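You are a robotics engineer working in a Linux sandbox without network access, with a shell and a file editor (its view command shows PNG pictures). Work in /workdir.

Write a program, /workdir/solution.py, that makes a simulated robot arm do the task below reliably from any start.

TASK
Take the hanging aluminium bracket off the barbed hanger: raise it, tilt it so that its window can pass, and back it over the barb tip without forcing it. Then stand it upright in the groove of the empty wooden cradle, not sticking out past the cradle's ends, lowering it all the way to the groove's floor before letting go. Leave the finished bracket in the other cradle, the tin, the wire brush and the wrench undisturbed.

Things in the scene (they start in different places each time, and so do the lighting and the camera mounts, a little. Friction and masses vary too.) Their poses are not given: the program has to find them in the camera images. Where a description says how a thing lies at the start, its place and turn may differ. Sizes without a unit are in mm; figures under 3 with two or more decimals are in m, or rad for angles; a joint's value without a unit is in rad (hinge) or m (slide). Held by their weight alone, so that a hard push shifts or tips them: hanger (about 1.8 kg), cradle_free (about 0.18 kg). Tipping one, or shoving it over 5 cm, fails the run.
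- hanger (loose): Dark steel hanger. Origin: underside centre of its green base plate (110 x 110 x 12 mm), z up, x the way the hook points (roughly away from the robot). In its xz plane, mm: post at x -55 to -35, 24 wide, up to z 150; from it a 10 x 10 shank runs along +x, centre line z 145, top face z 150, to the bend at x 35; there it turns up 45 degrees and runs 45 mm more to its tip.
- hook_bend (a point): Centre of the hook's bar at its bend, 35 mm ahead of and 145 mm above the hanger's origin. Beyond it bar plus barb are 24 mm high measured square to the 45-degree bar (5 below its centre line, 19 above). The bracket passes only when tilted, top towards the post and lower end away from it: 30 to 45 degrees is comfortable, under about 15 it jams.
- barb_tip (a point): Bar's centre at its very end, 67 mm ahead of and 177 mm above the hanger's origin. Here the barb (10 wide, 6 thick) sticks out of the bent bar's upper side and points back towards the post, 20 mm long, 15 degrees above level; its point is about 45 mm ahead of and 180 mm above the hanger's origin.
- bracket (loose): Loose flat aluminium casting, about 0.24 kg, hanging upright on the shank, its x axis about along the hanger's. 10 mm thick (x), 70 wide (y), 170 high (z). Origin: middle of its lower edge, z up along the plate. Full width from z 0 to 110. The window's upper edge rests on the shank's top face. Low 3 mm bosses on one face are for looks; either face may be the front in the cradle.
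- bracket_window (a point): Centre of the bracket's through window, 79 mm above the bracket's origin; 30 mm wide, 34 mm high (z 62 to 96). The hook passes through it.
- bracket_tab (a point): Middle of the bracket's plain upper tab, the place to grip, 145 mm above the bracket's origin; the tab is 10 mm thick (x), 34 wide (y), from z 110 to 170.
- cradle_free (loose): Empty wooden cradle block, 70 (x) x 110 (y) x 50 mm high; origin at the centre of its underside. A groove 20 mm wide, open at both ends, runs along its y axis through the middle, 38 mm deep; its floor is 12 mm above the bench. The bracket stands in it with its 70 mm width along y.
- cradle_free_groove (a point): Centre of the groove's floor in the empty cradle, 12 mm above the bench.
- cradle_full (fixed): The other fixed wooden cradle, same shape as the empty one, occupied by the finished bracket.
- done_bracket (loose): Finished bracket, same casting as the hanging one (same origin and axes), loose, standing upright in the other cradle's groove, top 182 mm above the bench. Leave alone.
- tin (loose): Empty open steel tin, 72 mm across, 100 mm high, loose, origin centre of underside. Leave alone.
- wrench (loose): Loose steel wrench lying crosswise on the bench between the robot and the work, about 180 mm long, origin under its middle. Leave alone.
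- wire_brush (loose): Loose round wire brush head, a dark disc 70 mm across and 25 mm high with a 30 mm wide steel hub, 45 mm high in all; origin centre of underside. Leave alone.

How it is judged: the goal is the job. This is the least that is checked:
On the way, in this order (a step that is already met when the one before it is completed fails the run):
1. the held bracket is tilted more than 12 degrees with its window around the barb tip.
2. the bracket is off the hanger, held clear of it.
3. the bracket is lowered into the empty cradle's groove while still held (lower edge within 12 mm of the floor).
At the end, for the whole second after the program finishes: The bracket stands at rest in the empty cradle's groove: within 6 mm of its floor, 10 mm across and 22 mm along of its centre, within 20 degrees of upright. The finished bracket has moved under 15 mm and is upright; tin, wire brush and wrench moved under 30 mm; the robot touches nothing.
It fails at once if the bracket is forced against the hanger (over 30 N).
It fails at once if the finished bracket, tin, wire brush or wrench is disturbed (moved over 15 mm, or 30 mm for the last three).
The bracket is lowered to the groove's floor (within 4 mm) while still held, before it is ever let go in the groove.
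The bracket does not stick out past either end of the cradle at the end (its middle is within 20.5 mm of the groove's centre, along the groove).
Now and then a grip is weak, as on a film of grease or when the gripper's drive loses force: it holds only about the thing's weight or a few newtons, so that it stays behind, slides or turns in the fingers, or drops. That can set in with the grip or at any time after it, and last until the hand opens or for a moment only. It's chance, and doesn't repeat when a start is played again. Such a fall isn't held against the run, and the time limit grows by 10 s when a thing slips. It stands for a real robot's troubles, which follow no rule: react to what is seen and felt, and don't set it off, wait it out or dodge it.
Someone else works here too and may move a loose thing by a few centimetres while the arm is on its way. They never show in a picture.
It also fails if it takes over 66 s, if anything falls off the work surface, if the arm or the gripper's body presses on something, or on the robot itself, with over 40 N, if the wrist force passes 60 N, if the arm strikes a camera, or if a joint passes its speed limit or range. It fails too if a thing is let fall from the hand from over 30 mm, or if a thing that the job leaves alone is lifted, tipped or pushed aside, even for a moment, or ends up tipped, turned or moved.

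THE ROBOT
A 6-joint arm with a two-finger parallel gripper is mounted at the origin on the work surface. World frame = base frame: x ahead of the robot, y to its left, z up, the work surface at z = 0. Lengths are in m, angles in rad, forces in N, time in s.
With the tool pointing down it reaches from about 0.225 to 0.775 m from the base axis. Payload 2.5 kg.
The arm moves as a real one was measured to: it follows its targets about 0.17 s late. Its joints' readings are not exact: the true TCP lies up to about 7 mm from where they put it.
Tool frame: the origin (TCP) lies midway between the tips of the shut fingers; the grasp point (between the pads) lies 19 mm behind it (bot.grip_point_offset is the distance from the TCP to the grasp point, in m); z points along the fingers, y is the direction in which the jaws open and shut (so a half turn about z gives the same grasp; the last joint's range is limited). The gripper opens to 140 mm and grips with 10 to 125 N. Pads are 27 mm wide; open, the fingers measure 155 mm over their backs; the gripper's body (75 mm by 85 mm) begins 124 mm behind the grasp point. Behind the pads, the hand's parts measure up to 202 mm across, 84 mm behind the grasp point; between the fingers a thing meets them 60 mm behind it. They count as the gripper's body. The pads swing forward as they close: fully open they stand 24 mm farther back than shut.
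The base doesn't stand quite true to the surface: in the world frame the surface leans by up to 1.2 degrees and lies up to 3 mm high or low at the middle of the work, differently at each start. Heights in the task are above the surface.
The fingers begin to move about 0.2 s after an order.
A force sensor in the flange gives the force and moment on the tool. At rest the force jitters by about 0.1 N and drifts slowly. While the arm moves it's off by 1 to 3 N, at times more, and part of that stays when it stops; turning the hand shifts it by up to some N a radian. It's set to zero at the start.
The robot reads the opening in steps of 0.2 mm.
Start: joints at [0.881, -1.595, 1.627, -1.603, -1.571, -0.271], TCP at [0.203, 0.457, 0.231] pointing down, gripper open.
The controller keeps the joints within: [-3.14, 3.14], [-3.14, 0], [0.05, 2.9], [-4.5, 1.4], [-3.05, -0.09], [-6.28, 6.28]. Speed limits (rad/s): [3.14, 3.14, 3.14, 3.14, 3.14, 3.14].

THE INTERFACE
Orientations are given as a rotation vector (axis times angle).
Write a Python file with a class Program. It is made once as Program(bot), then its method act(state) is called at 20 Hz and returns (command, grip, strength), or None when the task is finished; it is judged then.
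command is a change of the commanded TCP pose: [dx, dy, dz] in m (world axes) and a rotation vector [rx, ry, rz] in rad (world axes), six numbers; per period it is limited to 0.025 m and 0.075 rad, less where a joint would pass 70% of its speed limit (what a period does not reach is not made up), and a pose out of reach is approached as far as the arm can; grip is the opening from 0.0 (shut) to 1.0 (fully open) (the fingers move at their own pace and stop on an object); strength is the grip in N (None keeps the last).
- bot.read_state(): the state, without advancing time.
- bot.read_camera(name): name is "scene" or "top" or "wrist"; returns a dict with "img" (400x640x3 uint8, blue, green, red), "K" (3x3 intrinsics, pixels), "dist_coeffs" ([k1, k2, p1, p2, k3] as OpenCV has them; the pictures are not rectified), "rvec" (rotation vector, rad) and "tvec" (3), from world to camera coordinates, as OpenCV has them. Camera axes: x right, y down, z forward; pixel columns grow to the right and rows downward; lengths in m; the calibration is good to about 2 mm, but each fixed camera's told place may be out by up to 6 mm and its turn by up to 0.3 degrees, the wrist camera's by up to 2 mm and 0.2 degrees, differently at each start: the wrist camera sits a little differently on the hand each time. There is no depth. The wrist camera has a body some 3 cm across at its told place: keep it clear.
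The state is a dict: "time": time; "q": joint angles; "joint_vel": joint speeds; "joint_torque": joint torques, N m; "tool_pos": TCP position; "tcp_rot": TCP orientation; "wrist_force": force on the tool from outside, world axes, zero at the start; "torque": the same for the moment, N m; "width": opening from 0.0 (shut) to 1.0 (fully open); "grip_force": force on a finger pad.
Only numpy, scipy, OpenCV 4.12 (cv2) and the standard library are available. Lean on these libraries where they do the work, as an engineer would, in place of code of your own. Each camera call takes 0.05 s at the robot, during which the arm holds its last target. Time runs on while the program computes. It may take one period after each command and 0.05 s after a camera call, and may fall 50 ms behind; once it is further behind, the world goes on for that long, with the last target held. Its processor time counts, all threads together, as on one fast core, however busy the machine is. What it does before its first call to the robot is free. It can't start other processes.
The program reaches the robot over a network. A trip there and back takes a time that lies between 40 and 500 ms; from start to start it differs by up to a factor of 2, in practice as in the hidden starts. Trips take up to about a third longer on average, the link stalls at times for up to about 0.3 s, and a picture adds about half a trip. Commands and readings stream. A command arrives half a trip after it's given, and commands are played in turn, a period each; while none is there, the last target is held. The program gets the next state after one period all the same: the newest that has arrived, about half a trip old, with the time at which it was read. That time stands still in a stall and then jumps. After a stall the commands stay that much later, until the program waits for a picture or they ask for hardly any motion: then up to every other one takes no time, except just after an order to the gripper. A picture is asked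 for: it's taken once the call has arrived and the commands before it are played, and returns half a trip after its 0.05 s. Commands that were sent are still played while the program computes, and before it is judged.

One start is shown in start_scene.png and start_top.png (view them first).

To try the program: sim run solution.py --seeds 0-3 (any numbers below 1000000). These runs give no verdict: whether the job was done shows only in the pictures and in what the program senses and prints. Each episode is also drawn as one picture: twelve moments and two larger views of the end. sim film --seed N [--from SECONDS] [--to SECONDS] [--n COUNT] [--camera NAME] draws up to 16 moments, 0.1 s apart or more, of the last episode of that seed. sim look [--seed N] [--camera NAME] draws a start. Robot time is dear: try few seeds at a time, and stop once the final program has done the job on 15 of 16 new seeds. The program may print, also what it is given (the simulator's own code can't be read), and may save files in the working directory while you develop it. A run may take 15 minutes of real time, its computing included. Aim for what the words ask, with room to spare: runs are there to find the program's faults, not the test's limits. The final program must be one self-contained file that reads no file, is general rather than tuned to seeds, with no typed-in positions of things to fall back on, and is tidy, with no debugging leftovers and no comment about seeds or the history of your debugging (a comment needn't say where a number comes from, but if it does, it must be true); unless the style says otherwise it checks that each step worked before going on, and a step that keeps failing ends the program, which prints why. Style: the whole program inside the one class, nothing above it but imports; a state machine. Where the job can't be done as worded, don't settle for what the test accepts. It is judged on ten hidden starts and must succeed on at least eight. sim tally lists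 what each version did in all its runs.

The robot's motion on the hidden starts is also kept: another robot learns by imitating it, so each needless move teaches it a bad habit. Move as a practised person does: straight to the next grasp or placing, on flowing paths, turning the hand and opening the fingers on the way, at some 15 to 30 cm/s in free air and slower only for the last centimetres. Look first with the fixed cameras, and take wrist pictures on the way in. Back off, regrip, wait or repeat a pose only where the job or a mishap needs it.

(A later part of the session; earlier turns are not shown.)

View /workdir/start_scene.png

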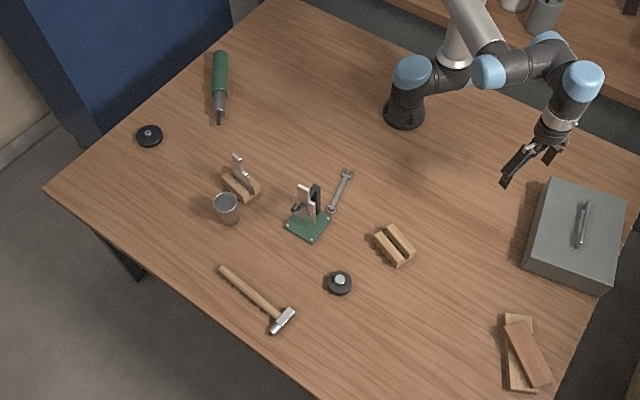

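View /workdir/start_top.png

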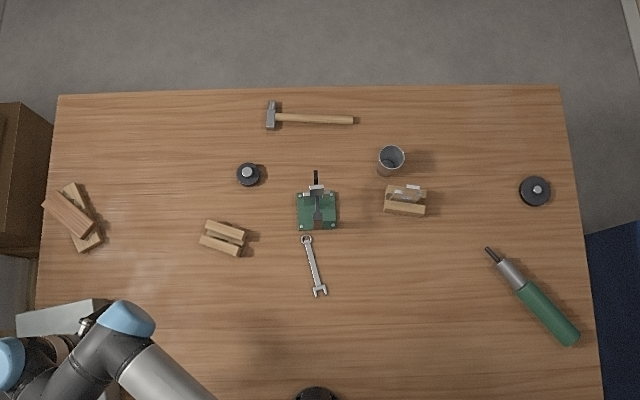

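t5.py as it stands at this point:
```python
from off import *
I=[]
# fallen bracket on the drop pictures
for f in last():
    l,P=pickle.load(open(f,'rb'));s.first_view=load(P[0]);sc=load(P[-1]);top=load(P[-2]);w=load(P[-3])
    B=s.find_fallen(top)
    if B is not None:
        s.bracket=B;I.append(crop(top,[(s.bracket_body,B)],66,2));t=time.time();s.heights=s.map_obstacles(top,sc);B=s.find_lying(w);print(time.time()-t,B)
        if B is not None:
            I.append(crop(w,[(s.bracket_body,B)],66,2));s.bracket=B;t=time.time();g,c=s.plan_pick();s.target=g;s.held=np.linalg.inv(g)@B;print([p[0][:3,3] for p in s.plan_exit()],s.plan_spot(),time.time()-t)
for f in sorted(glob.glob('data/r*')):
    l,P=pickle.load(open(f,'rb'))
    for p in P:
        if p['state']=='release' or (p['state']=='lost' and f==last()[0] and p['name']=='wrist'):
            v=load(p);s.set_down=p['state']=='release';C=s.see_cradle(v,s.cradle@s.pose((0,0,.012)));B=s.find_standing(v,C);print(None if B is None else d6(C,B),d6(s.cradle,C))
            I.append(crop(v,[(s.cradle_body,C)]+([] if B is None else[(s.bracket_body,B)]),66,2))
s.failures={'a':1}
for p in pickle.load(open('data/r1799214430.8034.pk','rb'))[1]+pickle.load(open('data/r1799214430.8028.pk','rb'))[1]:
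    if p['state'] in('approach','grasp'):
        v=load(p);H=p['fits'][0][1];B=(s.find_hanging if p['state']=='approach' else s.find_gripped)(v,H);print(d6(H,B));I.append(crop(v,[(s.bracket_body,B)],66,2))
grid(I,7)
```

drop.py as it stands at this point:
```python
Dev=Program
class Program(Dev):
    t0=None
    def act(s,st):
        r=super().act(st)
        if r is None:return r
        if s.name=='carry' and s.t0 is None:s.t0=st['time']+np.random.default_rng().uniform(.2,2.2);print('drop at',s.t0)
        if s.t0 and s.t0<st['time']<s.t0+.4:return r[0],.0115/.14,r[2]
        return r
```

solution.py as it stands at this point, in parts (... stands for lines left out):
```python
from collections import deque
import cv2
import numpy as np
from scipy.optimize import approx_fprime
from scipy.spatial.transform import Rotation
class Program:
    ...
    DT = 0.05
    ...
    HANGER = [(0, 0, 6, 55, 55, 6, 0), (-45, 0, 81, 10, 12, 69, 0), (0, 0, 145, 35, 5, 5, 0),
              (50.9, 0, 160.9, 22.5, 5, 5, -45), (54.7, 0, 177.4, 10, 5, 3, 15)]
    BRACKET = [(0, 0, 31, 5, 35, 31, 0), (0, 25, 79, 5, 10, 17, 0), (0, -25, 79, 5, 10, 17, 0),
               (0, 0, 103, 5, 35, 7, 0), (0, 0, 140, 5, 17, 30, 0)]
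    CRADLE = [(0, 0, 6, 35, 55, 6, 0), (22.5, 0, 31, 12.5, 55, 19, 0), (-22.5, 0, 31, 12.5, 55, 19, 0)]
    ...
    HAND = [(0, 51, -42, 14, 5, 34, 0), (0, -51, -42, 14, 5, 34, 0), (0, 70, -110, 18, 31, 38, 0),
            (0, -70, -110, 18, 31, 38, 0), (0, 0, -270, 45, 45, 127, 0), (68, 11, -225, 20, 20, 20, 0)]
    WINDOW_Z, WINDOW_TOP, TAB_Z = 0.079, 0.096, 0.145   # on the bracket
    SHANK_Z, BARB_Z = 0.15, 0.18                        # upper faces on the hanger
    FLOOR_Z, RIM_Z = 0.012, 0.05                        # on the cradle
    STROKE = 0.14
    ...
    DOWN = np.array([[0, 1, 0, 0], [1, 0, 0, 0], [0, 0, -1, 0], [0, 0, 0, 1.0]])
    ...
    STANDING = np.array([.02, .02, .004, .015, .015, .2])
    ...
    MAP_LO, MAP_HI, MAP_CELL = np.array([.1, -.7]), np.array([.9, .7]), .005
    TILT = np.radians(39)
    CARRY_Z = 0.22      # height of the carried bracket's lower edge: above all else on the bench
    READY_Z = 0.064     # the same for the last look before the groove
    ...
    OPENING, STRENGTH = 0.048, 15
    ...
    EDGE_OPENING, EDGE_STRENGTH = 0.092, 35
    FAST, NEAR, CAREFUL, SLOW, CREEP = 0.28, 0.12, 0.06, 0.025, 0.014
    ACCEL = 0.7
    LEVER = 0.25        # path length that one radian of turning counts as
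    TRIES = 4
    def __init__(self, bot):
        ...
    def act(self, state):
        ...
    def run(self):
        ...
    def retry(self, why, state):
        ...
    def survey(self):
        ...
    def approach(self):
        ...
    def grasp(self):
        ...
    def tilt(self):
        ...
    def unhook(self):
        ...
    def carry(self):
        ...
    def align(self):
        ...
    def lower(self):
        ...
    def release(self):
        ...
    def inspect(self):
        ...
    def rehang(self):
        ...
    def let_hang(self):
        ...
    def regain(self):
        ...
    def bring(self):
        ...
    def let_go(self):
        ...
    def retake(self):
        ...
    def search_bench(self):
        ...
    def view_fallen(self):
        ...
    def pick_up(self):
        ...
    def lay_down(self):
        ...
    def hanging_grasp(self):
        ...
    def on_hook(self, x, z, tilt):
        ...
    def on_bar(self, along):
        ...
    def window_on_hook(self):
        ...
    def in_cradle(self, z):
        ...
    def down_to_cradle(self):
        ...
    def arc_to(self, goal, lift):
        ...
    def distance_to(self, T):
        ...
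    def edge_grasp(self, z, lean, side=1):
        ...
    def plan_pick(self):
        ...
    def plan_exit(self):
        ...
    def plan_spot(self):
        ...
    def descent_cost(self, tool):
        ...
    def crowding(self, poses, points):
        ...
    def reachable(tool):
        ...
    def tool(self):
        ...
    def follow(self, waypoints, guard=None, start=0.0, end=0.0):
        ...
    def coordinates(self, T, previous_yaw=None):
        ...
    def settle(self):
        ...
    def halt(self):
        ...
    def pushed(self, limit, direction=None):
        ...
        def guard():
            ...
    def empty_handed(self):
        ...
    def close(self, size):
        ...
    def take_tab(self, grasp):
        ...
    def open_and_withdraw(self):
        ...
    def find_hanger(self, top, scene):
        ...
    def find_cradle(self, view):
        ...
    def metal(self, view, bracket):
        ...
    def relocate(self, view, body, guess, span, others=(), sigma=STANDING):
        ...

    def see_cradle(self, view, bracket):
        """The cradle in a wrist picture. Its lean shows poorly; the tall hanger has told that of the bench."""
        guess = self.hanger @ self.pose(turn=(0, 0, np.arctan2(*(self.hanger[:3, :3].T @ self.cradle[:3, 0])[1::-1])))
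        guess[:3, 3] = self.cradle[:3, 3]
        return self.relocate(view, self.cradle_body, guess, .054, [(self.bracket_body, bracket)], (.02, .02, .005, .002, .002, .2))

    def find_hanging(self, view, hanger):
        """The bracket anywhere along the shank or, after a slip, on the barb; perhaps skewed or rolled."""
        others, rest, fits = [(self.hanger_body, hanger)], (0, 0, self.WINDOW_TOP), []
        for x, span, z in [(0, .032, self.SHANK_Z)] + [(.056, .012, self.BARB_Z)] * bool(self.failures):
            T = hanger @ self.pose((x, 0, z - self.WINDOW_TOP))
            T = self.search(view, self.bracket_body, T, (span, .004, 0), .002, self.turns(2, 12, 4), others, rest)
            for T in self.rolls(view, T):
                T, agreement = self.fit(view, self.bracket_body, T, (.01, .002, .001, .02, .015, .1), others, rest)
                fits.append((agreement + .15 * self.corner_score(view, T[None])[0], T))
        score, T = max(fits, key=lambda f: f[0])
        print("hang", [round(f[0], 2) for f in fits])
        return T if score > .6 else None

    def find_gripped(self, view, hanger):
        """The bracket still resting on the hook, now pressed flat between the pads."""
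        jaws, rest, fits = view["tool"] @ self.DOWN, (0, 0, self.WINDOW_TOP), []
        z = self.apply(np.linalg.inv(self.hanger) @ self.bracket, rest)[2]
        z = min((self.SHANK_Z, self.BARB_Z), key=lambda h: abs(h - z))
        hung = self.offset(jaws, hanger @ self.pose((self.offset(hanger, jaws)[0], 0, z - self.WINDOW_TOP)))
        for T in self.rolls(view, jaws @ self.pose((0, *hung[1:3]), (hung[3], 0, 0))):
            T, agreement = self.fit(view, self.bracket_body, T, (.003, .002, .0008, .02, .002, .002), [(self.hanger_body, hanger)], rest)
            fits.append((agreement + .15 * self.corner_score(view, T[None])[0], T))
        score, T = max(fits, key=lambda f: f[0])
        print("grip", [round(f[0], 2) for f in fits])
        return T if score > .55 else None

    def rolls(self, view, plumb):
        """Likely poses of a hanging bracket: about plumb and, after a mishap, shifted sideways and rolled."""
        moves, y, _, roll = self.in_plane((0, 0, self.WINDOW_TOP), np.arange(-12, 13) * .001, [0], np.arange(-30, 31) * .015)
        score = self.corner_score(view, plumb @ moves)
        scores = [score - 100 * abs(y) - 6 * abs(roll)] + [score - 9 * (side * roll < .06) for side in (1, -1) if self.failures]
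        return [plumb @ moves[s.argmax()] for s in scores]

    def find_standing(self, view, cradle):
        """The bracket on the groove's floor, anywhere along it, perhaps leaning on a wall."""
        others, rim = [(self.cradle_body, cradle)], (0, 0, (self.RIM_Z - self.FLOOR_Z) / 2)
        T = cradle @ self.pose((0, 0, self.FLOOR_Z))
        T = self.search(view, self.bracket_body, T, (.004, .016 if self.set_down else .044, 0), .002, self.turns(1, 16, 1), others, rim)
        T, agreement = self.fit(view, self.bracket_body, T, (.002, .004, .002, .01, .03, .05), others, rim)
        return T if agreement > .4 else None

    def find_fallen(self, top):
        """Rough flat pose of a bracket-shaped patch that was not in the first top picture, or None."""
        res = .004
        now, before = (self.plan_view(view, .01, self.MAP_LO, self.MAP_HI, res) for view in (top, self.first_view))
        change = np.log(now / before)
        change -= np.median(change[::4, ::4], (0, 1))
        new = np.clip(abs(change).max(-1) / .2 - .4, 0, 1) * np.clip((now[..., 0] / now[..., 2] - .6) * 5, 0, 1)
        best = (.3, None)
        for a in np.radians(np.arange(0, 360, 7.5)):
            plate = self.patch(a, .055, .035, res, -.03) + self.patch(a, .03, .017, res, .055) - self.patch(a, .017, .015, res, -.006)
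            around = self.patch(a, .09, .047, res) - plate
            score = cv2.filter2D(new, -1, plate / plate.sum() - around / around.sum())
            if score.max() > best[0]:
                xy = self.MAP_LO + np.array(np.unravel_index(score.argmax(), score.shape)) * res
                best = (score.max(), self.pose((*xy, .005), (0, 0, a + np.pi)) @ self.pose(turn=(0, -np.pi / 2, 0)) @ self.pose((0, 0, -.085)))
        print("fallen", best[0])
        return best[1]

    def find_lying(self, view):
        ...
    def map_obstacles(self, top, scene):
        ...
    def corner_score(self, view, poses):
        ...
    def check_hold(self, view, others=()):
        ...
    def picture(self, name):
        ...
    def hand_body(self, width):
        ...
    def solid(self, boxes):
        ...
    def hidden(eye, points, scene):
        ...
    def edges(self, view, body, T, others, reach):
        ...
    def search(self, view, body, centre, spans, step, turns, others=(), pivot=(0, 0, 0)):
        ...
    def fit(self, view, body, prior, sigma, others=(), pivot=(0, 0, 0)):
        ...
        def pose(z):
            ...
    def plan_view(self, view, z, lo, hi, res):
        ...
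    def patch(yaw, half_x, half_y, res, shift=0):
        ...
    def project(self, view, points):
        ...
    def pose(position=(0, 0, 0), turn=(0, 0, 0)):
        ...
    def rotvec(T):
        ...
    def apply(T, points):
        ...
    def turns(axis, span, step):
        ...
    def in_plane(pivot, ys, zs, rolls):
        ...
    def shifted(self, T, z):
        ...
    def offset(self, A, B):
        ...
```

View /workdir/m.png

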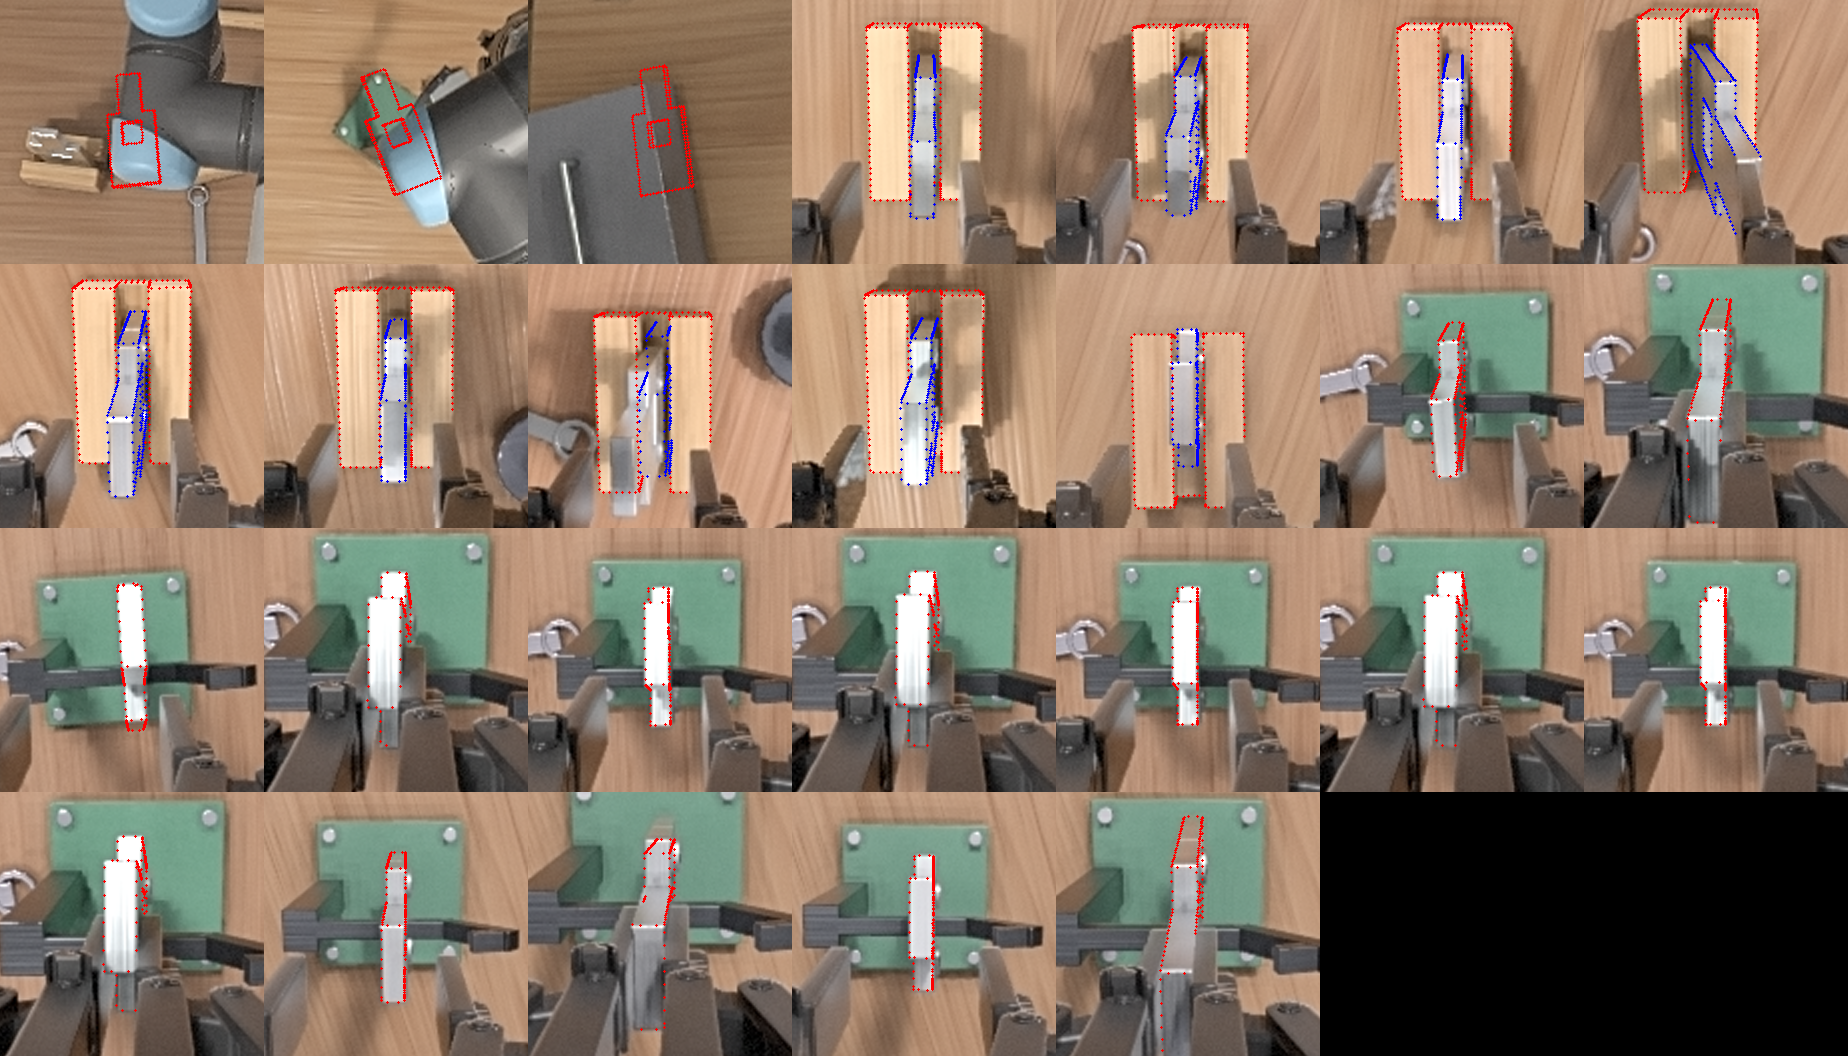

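```bash
cd /workdir; python3 - <<'E'
s=open('/workdir/solution.py').read()
def rep(a,b):
    global s
    assert s.count(a)==1,(a,s.count(a));s=s.replace(a,b)
def between(a,b,new):
    global s
    i=s.index(a);j=s.index(b,i);s=s[:i]+new+s[j:]
between("    def find_hanging(","    def find_fallen",'''    def find_hanging(self, view, hanger):
        """The bracket anywhere along the shank or, after a slip, on the barb; perhaps skewed or rolled."""
        others, rest, guesses = [(self.hanger_body, hanger)], (0, 0, self.WINDOW_TOP), []
        for x, span, z in [(0, .032, self.SHANK_Z)] + [(.056, .012, self.BARB_Z)] * bool(self.failures):
            T = hanger @ self.pose((x, 0, z - self.WINDOW_TOP))
            T = self.search(view, self.bracket_body, T, (span, .004, 0), .002, self.turns(2, 12, 4), others, rest)
            guesses += self.rolls(view, T)
        return self.best_bracket(view, guesses, (.01, .002, .001, .02, .015, .1), others, rest)

    def find_gripped(self, view, hanger):
        """The bracket still resting on the hook, now pressed flat between the pads."""
        jaws, rest = view["tool"] @ self.DOWN, (0, 0, self.WINDOW_TOP)
        seen = self.apply(np.linalg.inv(self.hanger) @ self.bracket, rest)[2]
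        z = min((self.SHANK_Z, self.BARB_Z), key=lambda height: abs(height - seen))
        hung = self.offset(jaws, hanger @ self.pose((self.offset(hanger, jaws)[0], 0, z - self.WINDOW_TOP)))
        guesses = self.rolls(view, jaws @ self.pose((0, *hung[1:3]), (hung[3], 0, 0)))
        return self.best_bracket(view, guesses, (.003, .002, .0008, .02, .002, .002), [(self.hanger_body, hanger)], rest)

    def rolls(self, view, plumb):
        """Likely poses of a hanging bracket: about plumb and, after a mishap, shifted sideways and rolled."""
        moves, y, _, roll = self.in_plane((0, 0, self.WINDOW_TOP), np.arange(-12, 13) * .001, [0], np.arange(-30, 31) * .015)
        score = self.corner_score(view, plumb @ moves)
        scores = [score - 100 * abs(y) - 6 * abs(roll)] + [score - 9 * (side * roll < .06) for side in (1, -1) if self.failures]
        return [plumb @ moves[s.argmax()] for s in scores]

    def find_standing(self, view, cradle):
        """The bracket on the groove's floor, anywhere along it, perhaps leaning on a wall."""
        others, pivot = [(self.cradle_body, cradle)], np.array([0, 0, (self.RIM_Z - self.FLOOR_Z) / 2])
        guesses = []
        for lean in np.radians((0, 4, -4, 8, -8, 12, -12, 16, -16)):
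            T = cradle @ self.pose(pivot + (0, 0, self.FLOOR_Z), (0, lean, 0)) @ self.pose(-pivot)
            spans = (.004, .01 if self.set_down else .044, 0)
            guesses.append(self.search(view, self.bracket_body, T, spans, .002, self.turns(1, 1.4, 1.4), others, pivot))
        return self.best_bracket(view, guesses, (.002, .004, .002, .01, .03, .05), others, pivot)

    def best_bracket(self, view, guesses, sigma, others, pivot):
        """The best fit from several guesses at an upright bracket, the first being the likeliest; or None."""
        fits = [self.fit(view, self.bracket_body, T, sigma, others, pivot) for T in guesses]
        scores = np.array([agreement + .15 * self.corner_score(view, T[None])[0] for T, agreement in fits])
        scores[1:] -= .07
        print("best", scores.round(2))
        return fits[scores.argmax()][0] if scores.max() > .55 else None

''')
open('/workdir/solution.py','w').write(s)
s=open('t5.py').read();a=s.index('for f in last()');b=s.index('for f in sorted');open('t5.py','w').write(s[:a]+s[b:])
E
OMP_NUM_THREADS=1 python3 t5.py | head -18
cat > go.sh <<'E'
cd /workdir; cat solution.py devtail.py $2 > dev.py; sim run dev.py --seeds $1 > last.txt; grep -v "^  *\(hanger\|bracket\|cradle\) \|drawn" last.txt
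E
sed -i 's/uniform(.2,2.2)/uniform(.1,2.)/' drop.py; bash go.sh 10-13 drop.py
```

```text
best [1.25 0.77 1.15 0.31 0.35 0.28 0.25 0.4  0.15]
[-0.1 -0.6 11.2  0.2  0.4 -1.3] [-0.7  0.9  1.7  1.1  1.1 -0.1]
best [0.86 0.87 0.28 0.49 0.32 0.35 0.26 0.26 0.26]
[-0.2 -0.8 11.4  0.3  1.9  0.3] [ 2.7  0.1  0.7 -0.3 -3.   0.2]
best [1.07 0.57 0.59 0.25 0.21 0.24 0.22 0.19 0.14]
[-1.8  0.2 11.7 -0.1  0.9 -1.4] [0.2 0.1 1.8 1.8 0.1 0. ]
best [0.41 0.61 0.32 1.11 0.21 1.12 0.25 1.11 0.2 ]
[-2.8 -1.3 12.5  0.2 11.4 -0.1] [ 2.4 -0.2  1.6 -0.5 -2.7  0.1]
best [0.87 0.95 0.47 0.33 0.22 0.33 0.27 0.31 0.29]
[-2.8 -1.5 11.4 -0.6  1.7 -2.7] [ 1.6  0.2 -0.2  5.  -1.7 -0.1]
best [1.29 1.22 0.53 0.26 0.45 0.25 0.31 0.26 0.22]
[ 1.2 -0.5 11.9  0.1  0.2 -0.3] [-0.4 -1.2 -0.6 -1.1  0.8  0.1]
best [0.49 0.45 1.01 0.35 0.38 0.36 0.37 0.3  0.27]
[-0.  -1.6 12.1  0.3 -1.8 -0.5] [ 1.4  2.3 -0.5  2.7 -1.5  0.2]
best [0.95 0.43 0.85 0.28 0.39 0.28 0.24 0.26 0.21]
[ 2.   3.2 10.8 -0.1 -1.2 -0.4] [-0.  -0.2  0.3  0.8  0.3 -0.2]
best [0.86 0.69 0.45 0.2  0.2  0.27 0.18 0.18 0.08]
[-3.1  1.1 12.1  0.   1.7  1.3] [ 0.5 -0.2  1.1  0.2 -0.4  0.2]
seed 10: ran (21.47 s, 0.6 s of it while the program computed)
  peaks (forces smoothed over 0.04 s; joint_speed as a share of its limit): {'wrist_N': 4.91, 'joint_speed': 0.48}
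  printed:
    /workdir/data/r1799215167.8547_6149.pk
    [0.0] survey
    [0.0] approach
    best [1.07]
    [3.6] grasp
    best [0.82]
    [5.2] tilt
    window [0.1 0.3 0.3] 1.95
    [6.8] unhook
    [8.0] carry
    drop at 9.300243627031485
    10.2 s: the carried bracket slipped or met something
    [10.2] regain
    [10.2] let_go
    [11.4] inspect
    best [0.79 0.8  0.27 0.26 0.52 0.47 0.57 0.4  0.49]
    11.4 s: the bracket is in the groove but was not set down in its middle
    [11.4] retake
    14.3 s: the fingers did not get the tab
    [14.3] inspect
    best [0.93 0.63 0.32 0.42 0.53 0.27 0.52 0.44 0.42]
    14.3 s: the bracket is in the groove but was not set down in its middle
    [14.3] retake
    17.1 s: the fingers did not get the tab
    [17.1] inspect
    best [0.5  0.73 0.34 0.58 0.48 0.35 0.37 0.22 0.38]
    17.1 s: the bracket is in the groove but was not set down in its middle
    [17.1] retake
    19.9 s: the fingers did not get the tab
    [19.9] inspect
    best [0.37 0.71 0.43 0.76 0.44 0.6  0.38 0.36 0.39]
    Giving up: the bracket is in the groove but was not set down in its middle, 4 times.
    END failed
seed 11: ran (41.21 s, 1.21 s of it while the program computed)
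  peaks (forces smoothed over 0.04 s; joint_speed as a share of its limit): {'wrist_N': 28.1, 'joint_speed': 0.46}
  printed:
    /workdir/data/r1799215167.7814_8974.pk
    [0.0] survey
    [0.0] approach
    best [1.25]
    [4.1] grasp
    best [1.2]
    [5.7] tilt
    window [-0.3  0.1  1.5] 2.61
    [7.2] unhook
    [8.3] carry
    drop at 10.23848221899575
    11.2 s: the carried bracket slipped or met something
    [11.2] regain
    [11.2] let_go
    [11.2] search_bench
    fallen 0.81359345
    [14.3] view_fallen
    [18.3] pick_up
    pick 27.404532925199433 24.404532925199433 [ 3.47745863e-03 -1.11022302e-16  8.65705339e-02  2.99619017e+00
      0.00000000e+00 -9.44695131e-01] False
    24.1 s: the fingers did not get the fallen bracket
    [24.1] view_fallen
    [26.0] pick_up
    pick 26.404532925199433 24.404532925199433 [ 0.00347746  0.          0.08657053  2.99619015 -0.         -0.94469512] False
    [32.4] bring
    [35.7] align
    [35.7] lower
    seated 0.0008424396477441642 -0.0006397084104489345 -0.000509423308362237 True
    [38.4] release
    [39.6] inspect
    best [0.82 0.74 0.75 0.6  0.74 0.48 0.42 0.26 0.49]
    END done
seed 12: ran (45.55 s, 2.05 s of it while the program computed)
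  peaks (forces smoothed over 0.04 s; joint_speed as a share of its limit): {'wrist_N': 4.93, 'joint_speed': 0.45}
  printed:
    /workdir/data/r1799215167.7402_1376.pk
    [0.0] survey
    [0.0] approach
    best [0.85]
    [3.7] grasp
    best [0.82]
    [5.2] tilt
    window [-0.   0.1  0.9] 2.26
    [6.7] unhook
    [7.8] carry
    drop at 8.270524089175204
    9.2 s: the carried bracket slipped or met something
    [9.2] regain
    [9.2] let_go
    [9.2] search_bench
    fallen 0.3815388
    [13.0] view_fallen
    17.3 s: the fallen bracket was not seen from close by
    [17.3] search_bench
    fallen 0.37792993
    [21.7] view_fallen
    26.0 s: the fallen bracket was not seen from close by
    [26.0] search_bench
    fallen 0.38019365
    [30.5] view_fallen
    34.9 s: the fallen bracket was not seen from close by
    [34.9] search_bench
    fallen 0.37929434
    [39.5] view_fallen
    Giving up: the fallen bracket was not seen from close by, 4 times.
    END failed
seed 13: ran (21.11 s, 0.66 s of it while the program computed)
  peaks (forces smoothed over 0.04 s; joint_speed as a share of its limit): {'wrist_N': 4.62, 'joint_speed': 0.42}; upsets: ['cradle_free was moved 32 mm at 9.0 s']
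  printed:
    /workdir/data/r1799215167.9102_7262.pk
    [0.0] survey
    [0.0] approach
    best [0.88]
    [2.6] grasp
    best [0.82]
    [4.0] tilt
    window [0.3 0.6 1.9] 1.91
    [5.5] unhook
    [6.6] carry
    drop at 7.932556359846034
    9.0 s: the carried bracket slipped or met something
    [9.0] regain
    [9.0] let_go
    [10.5] inspect
    best [0.54 0.69 0.37 0.68 0.4  0.28 0.29 0.43 0.29]
    10.5 s: the bracket is in the groove but was not set down in its middle
    [10.5] retake
    13.8 s: the fingers did not get the tab
    [13.8] inspect
    best [0.43 0.52 0.38 0.71 0.37 0.38 0.28 0.28 0.26]
    13.8 s: the bracket is in the groove but was not set down in its middle
    [13.8] retake
    16.7 s: the fingers did not get the tab
    [16.7] inspect
    best [0.35 0.59 0.28 0.79 0.29 0.75 0.22 0.17 0.22]
    16.7 s: the bracket is in the groove but was not set down in its middle
    [16.7] retake
    19.4 s: the fingers did not get the tab
    [19.4] inspect
    best [0.34 0.27 0.29 0.83 0.31 0.39 0.26 0.24 0.2 ]
    Giving up: the bracket is in the groove but was not set down in its middle, 4 times.
    END failed
4 run
```

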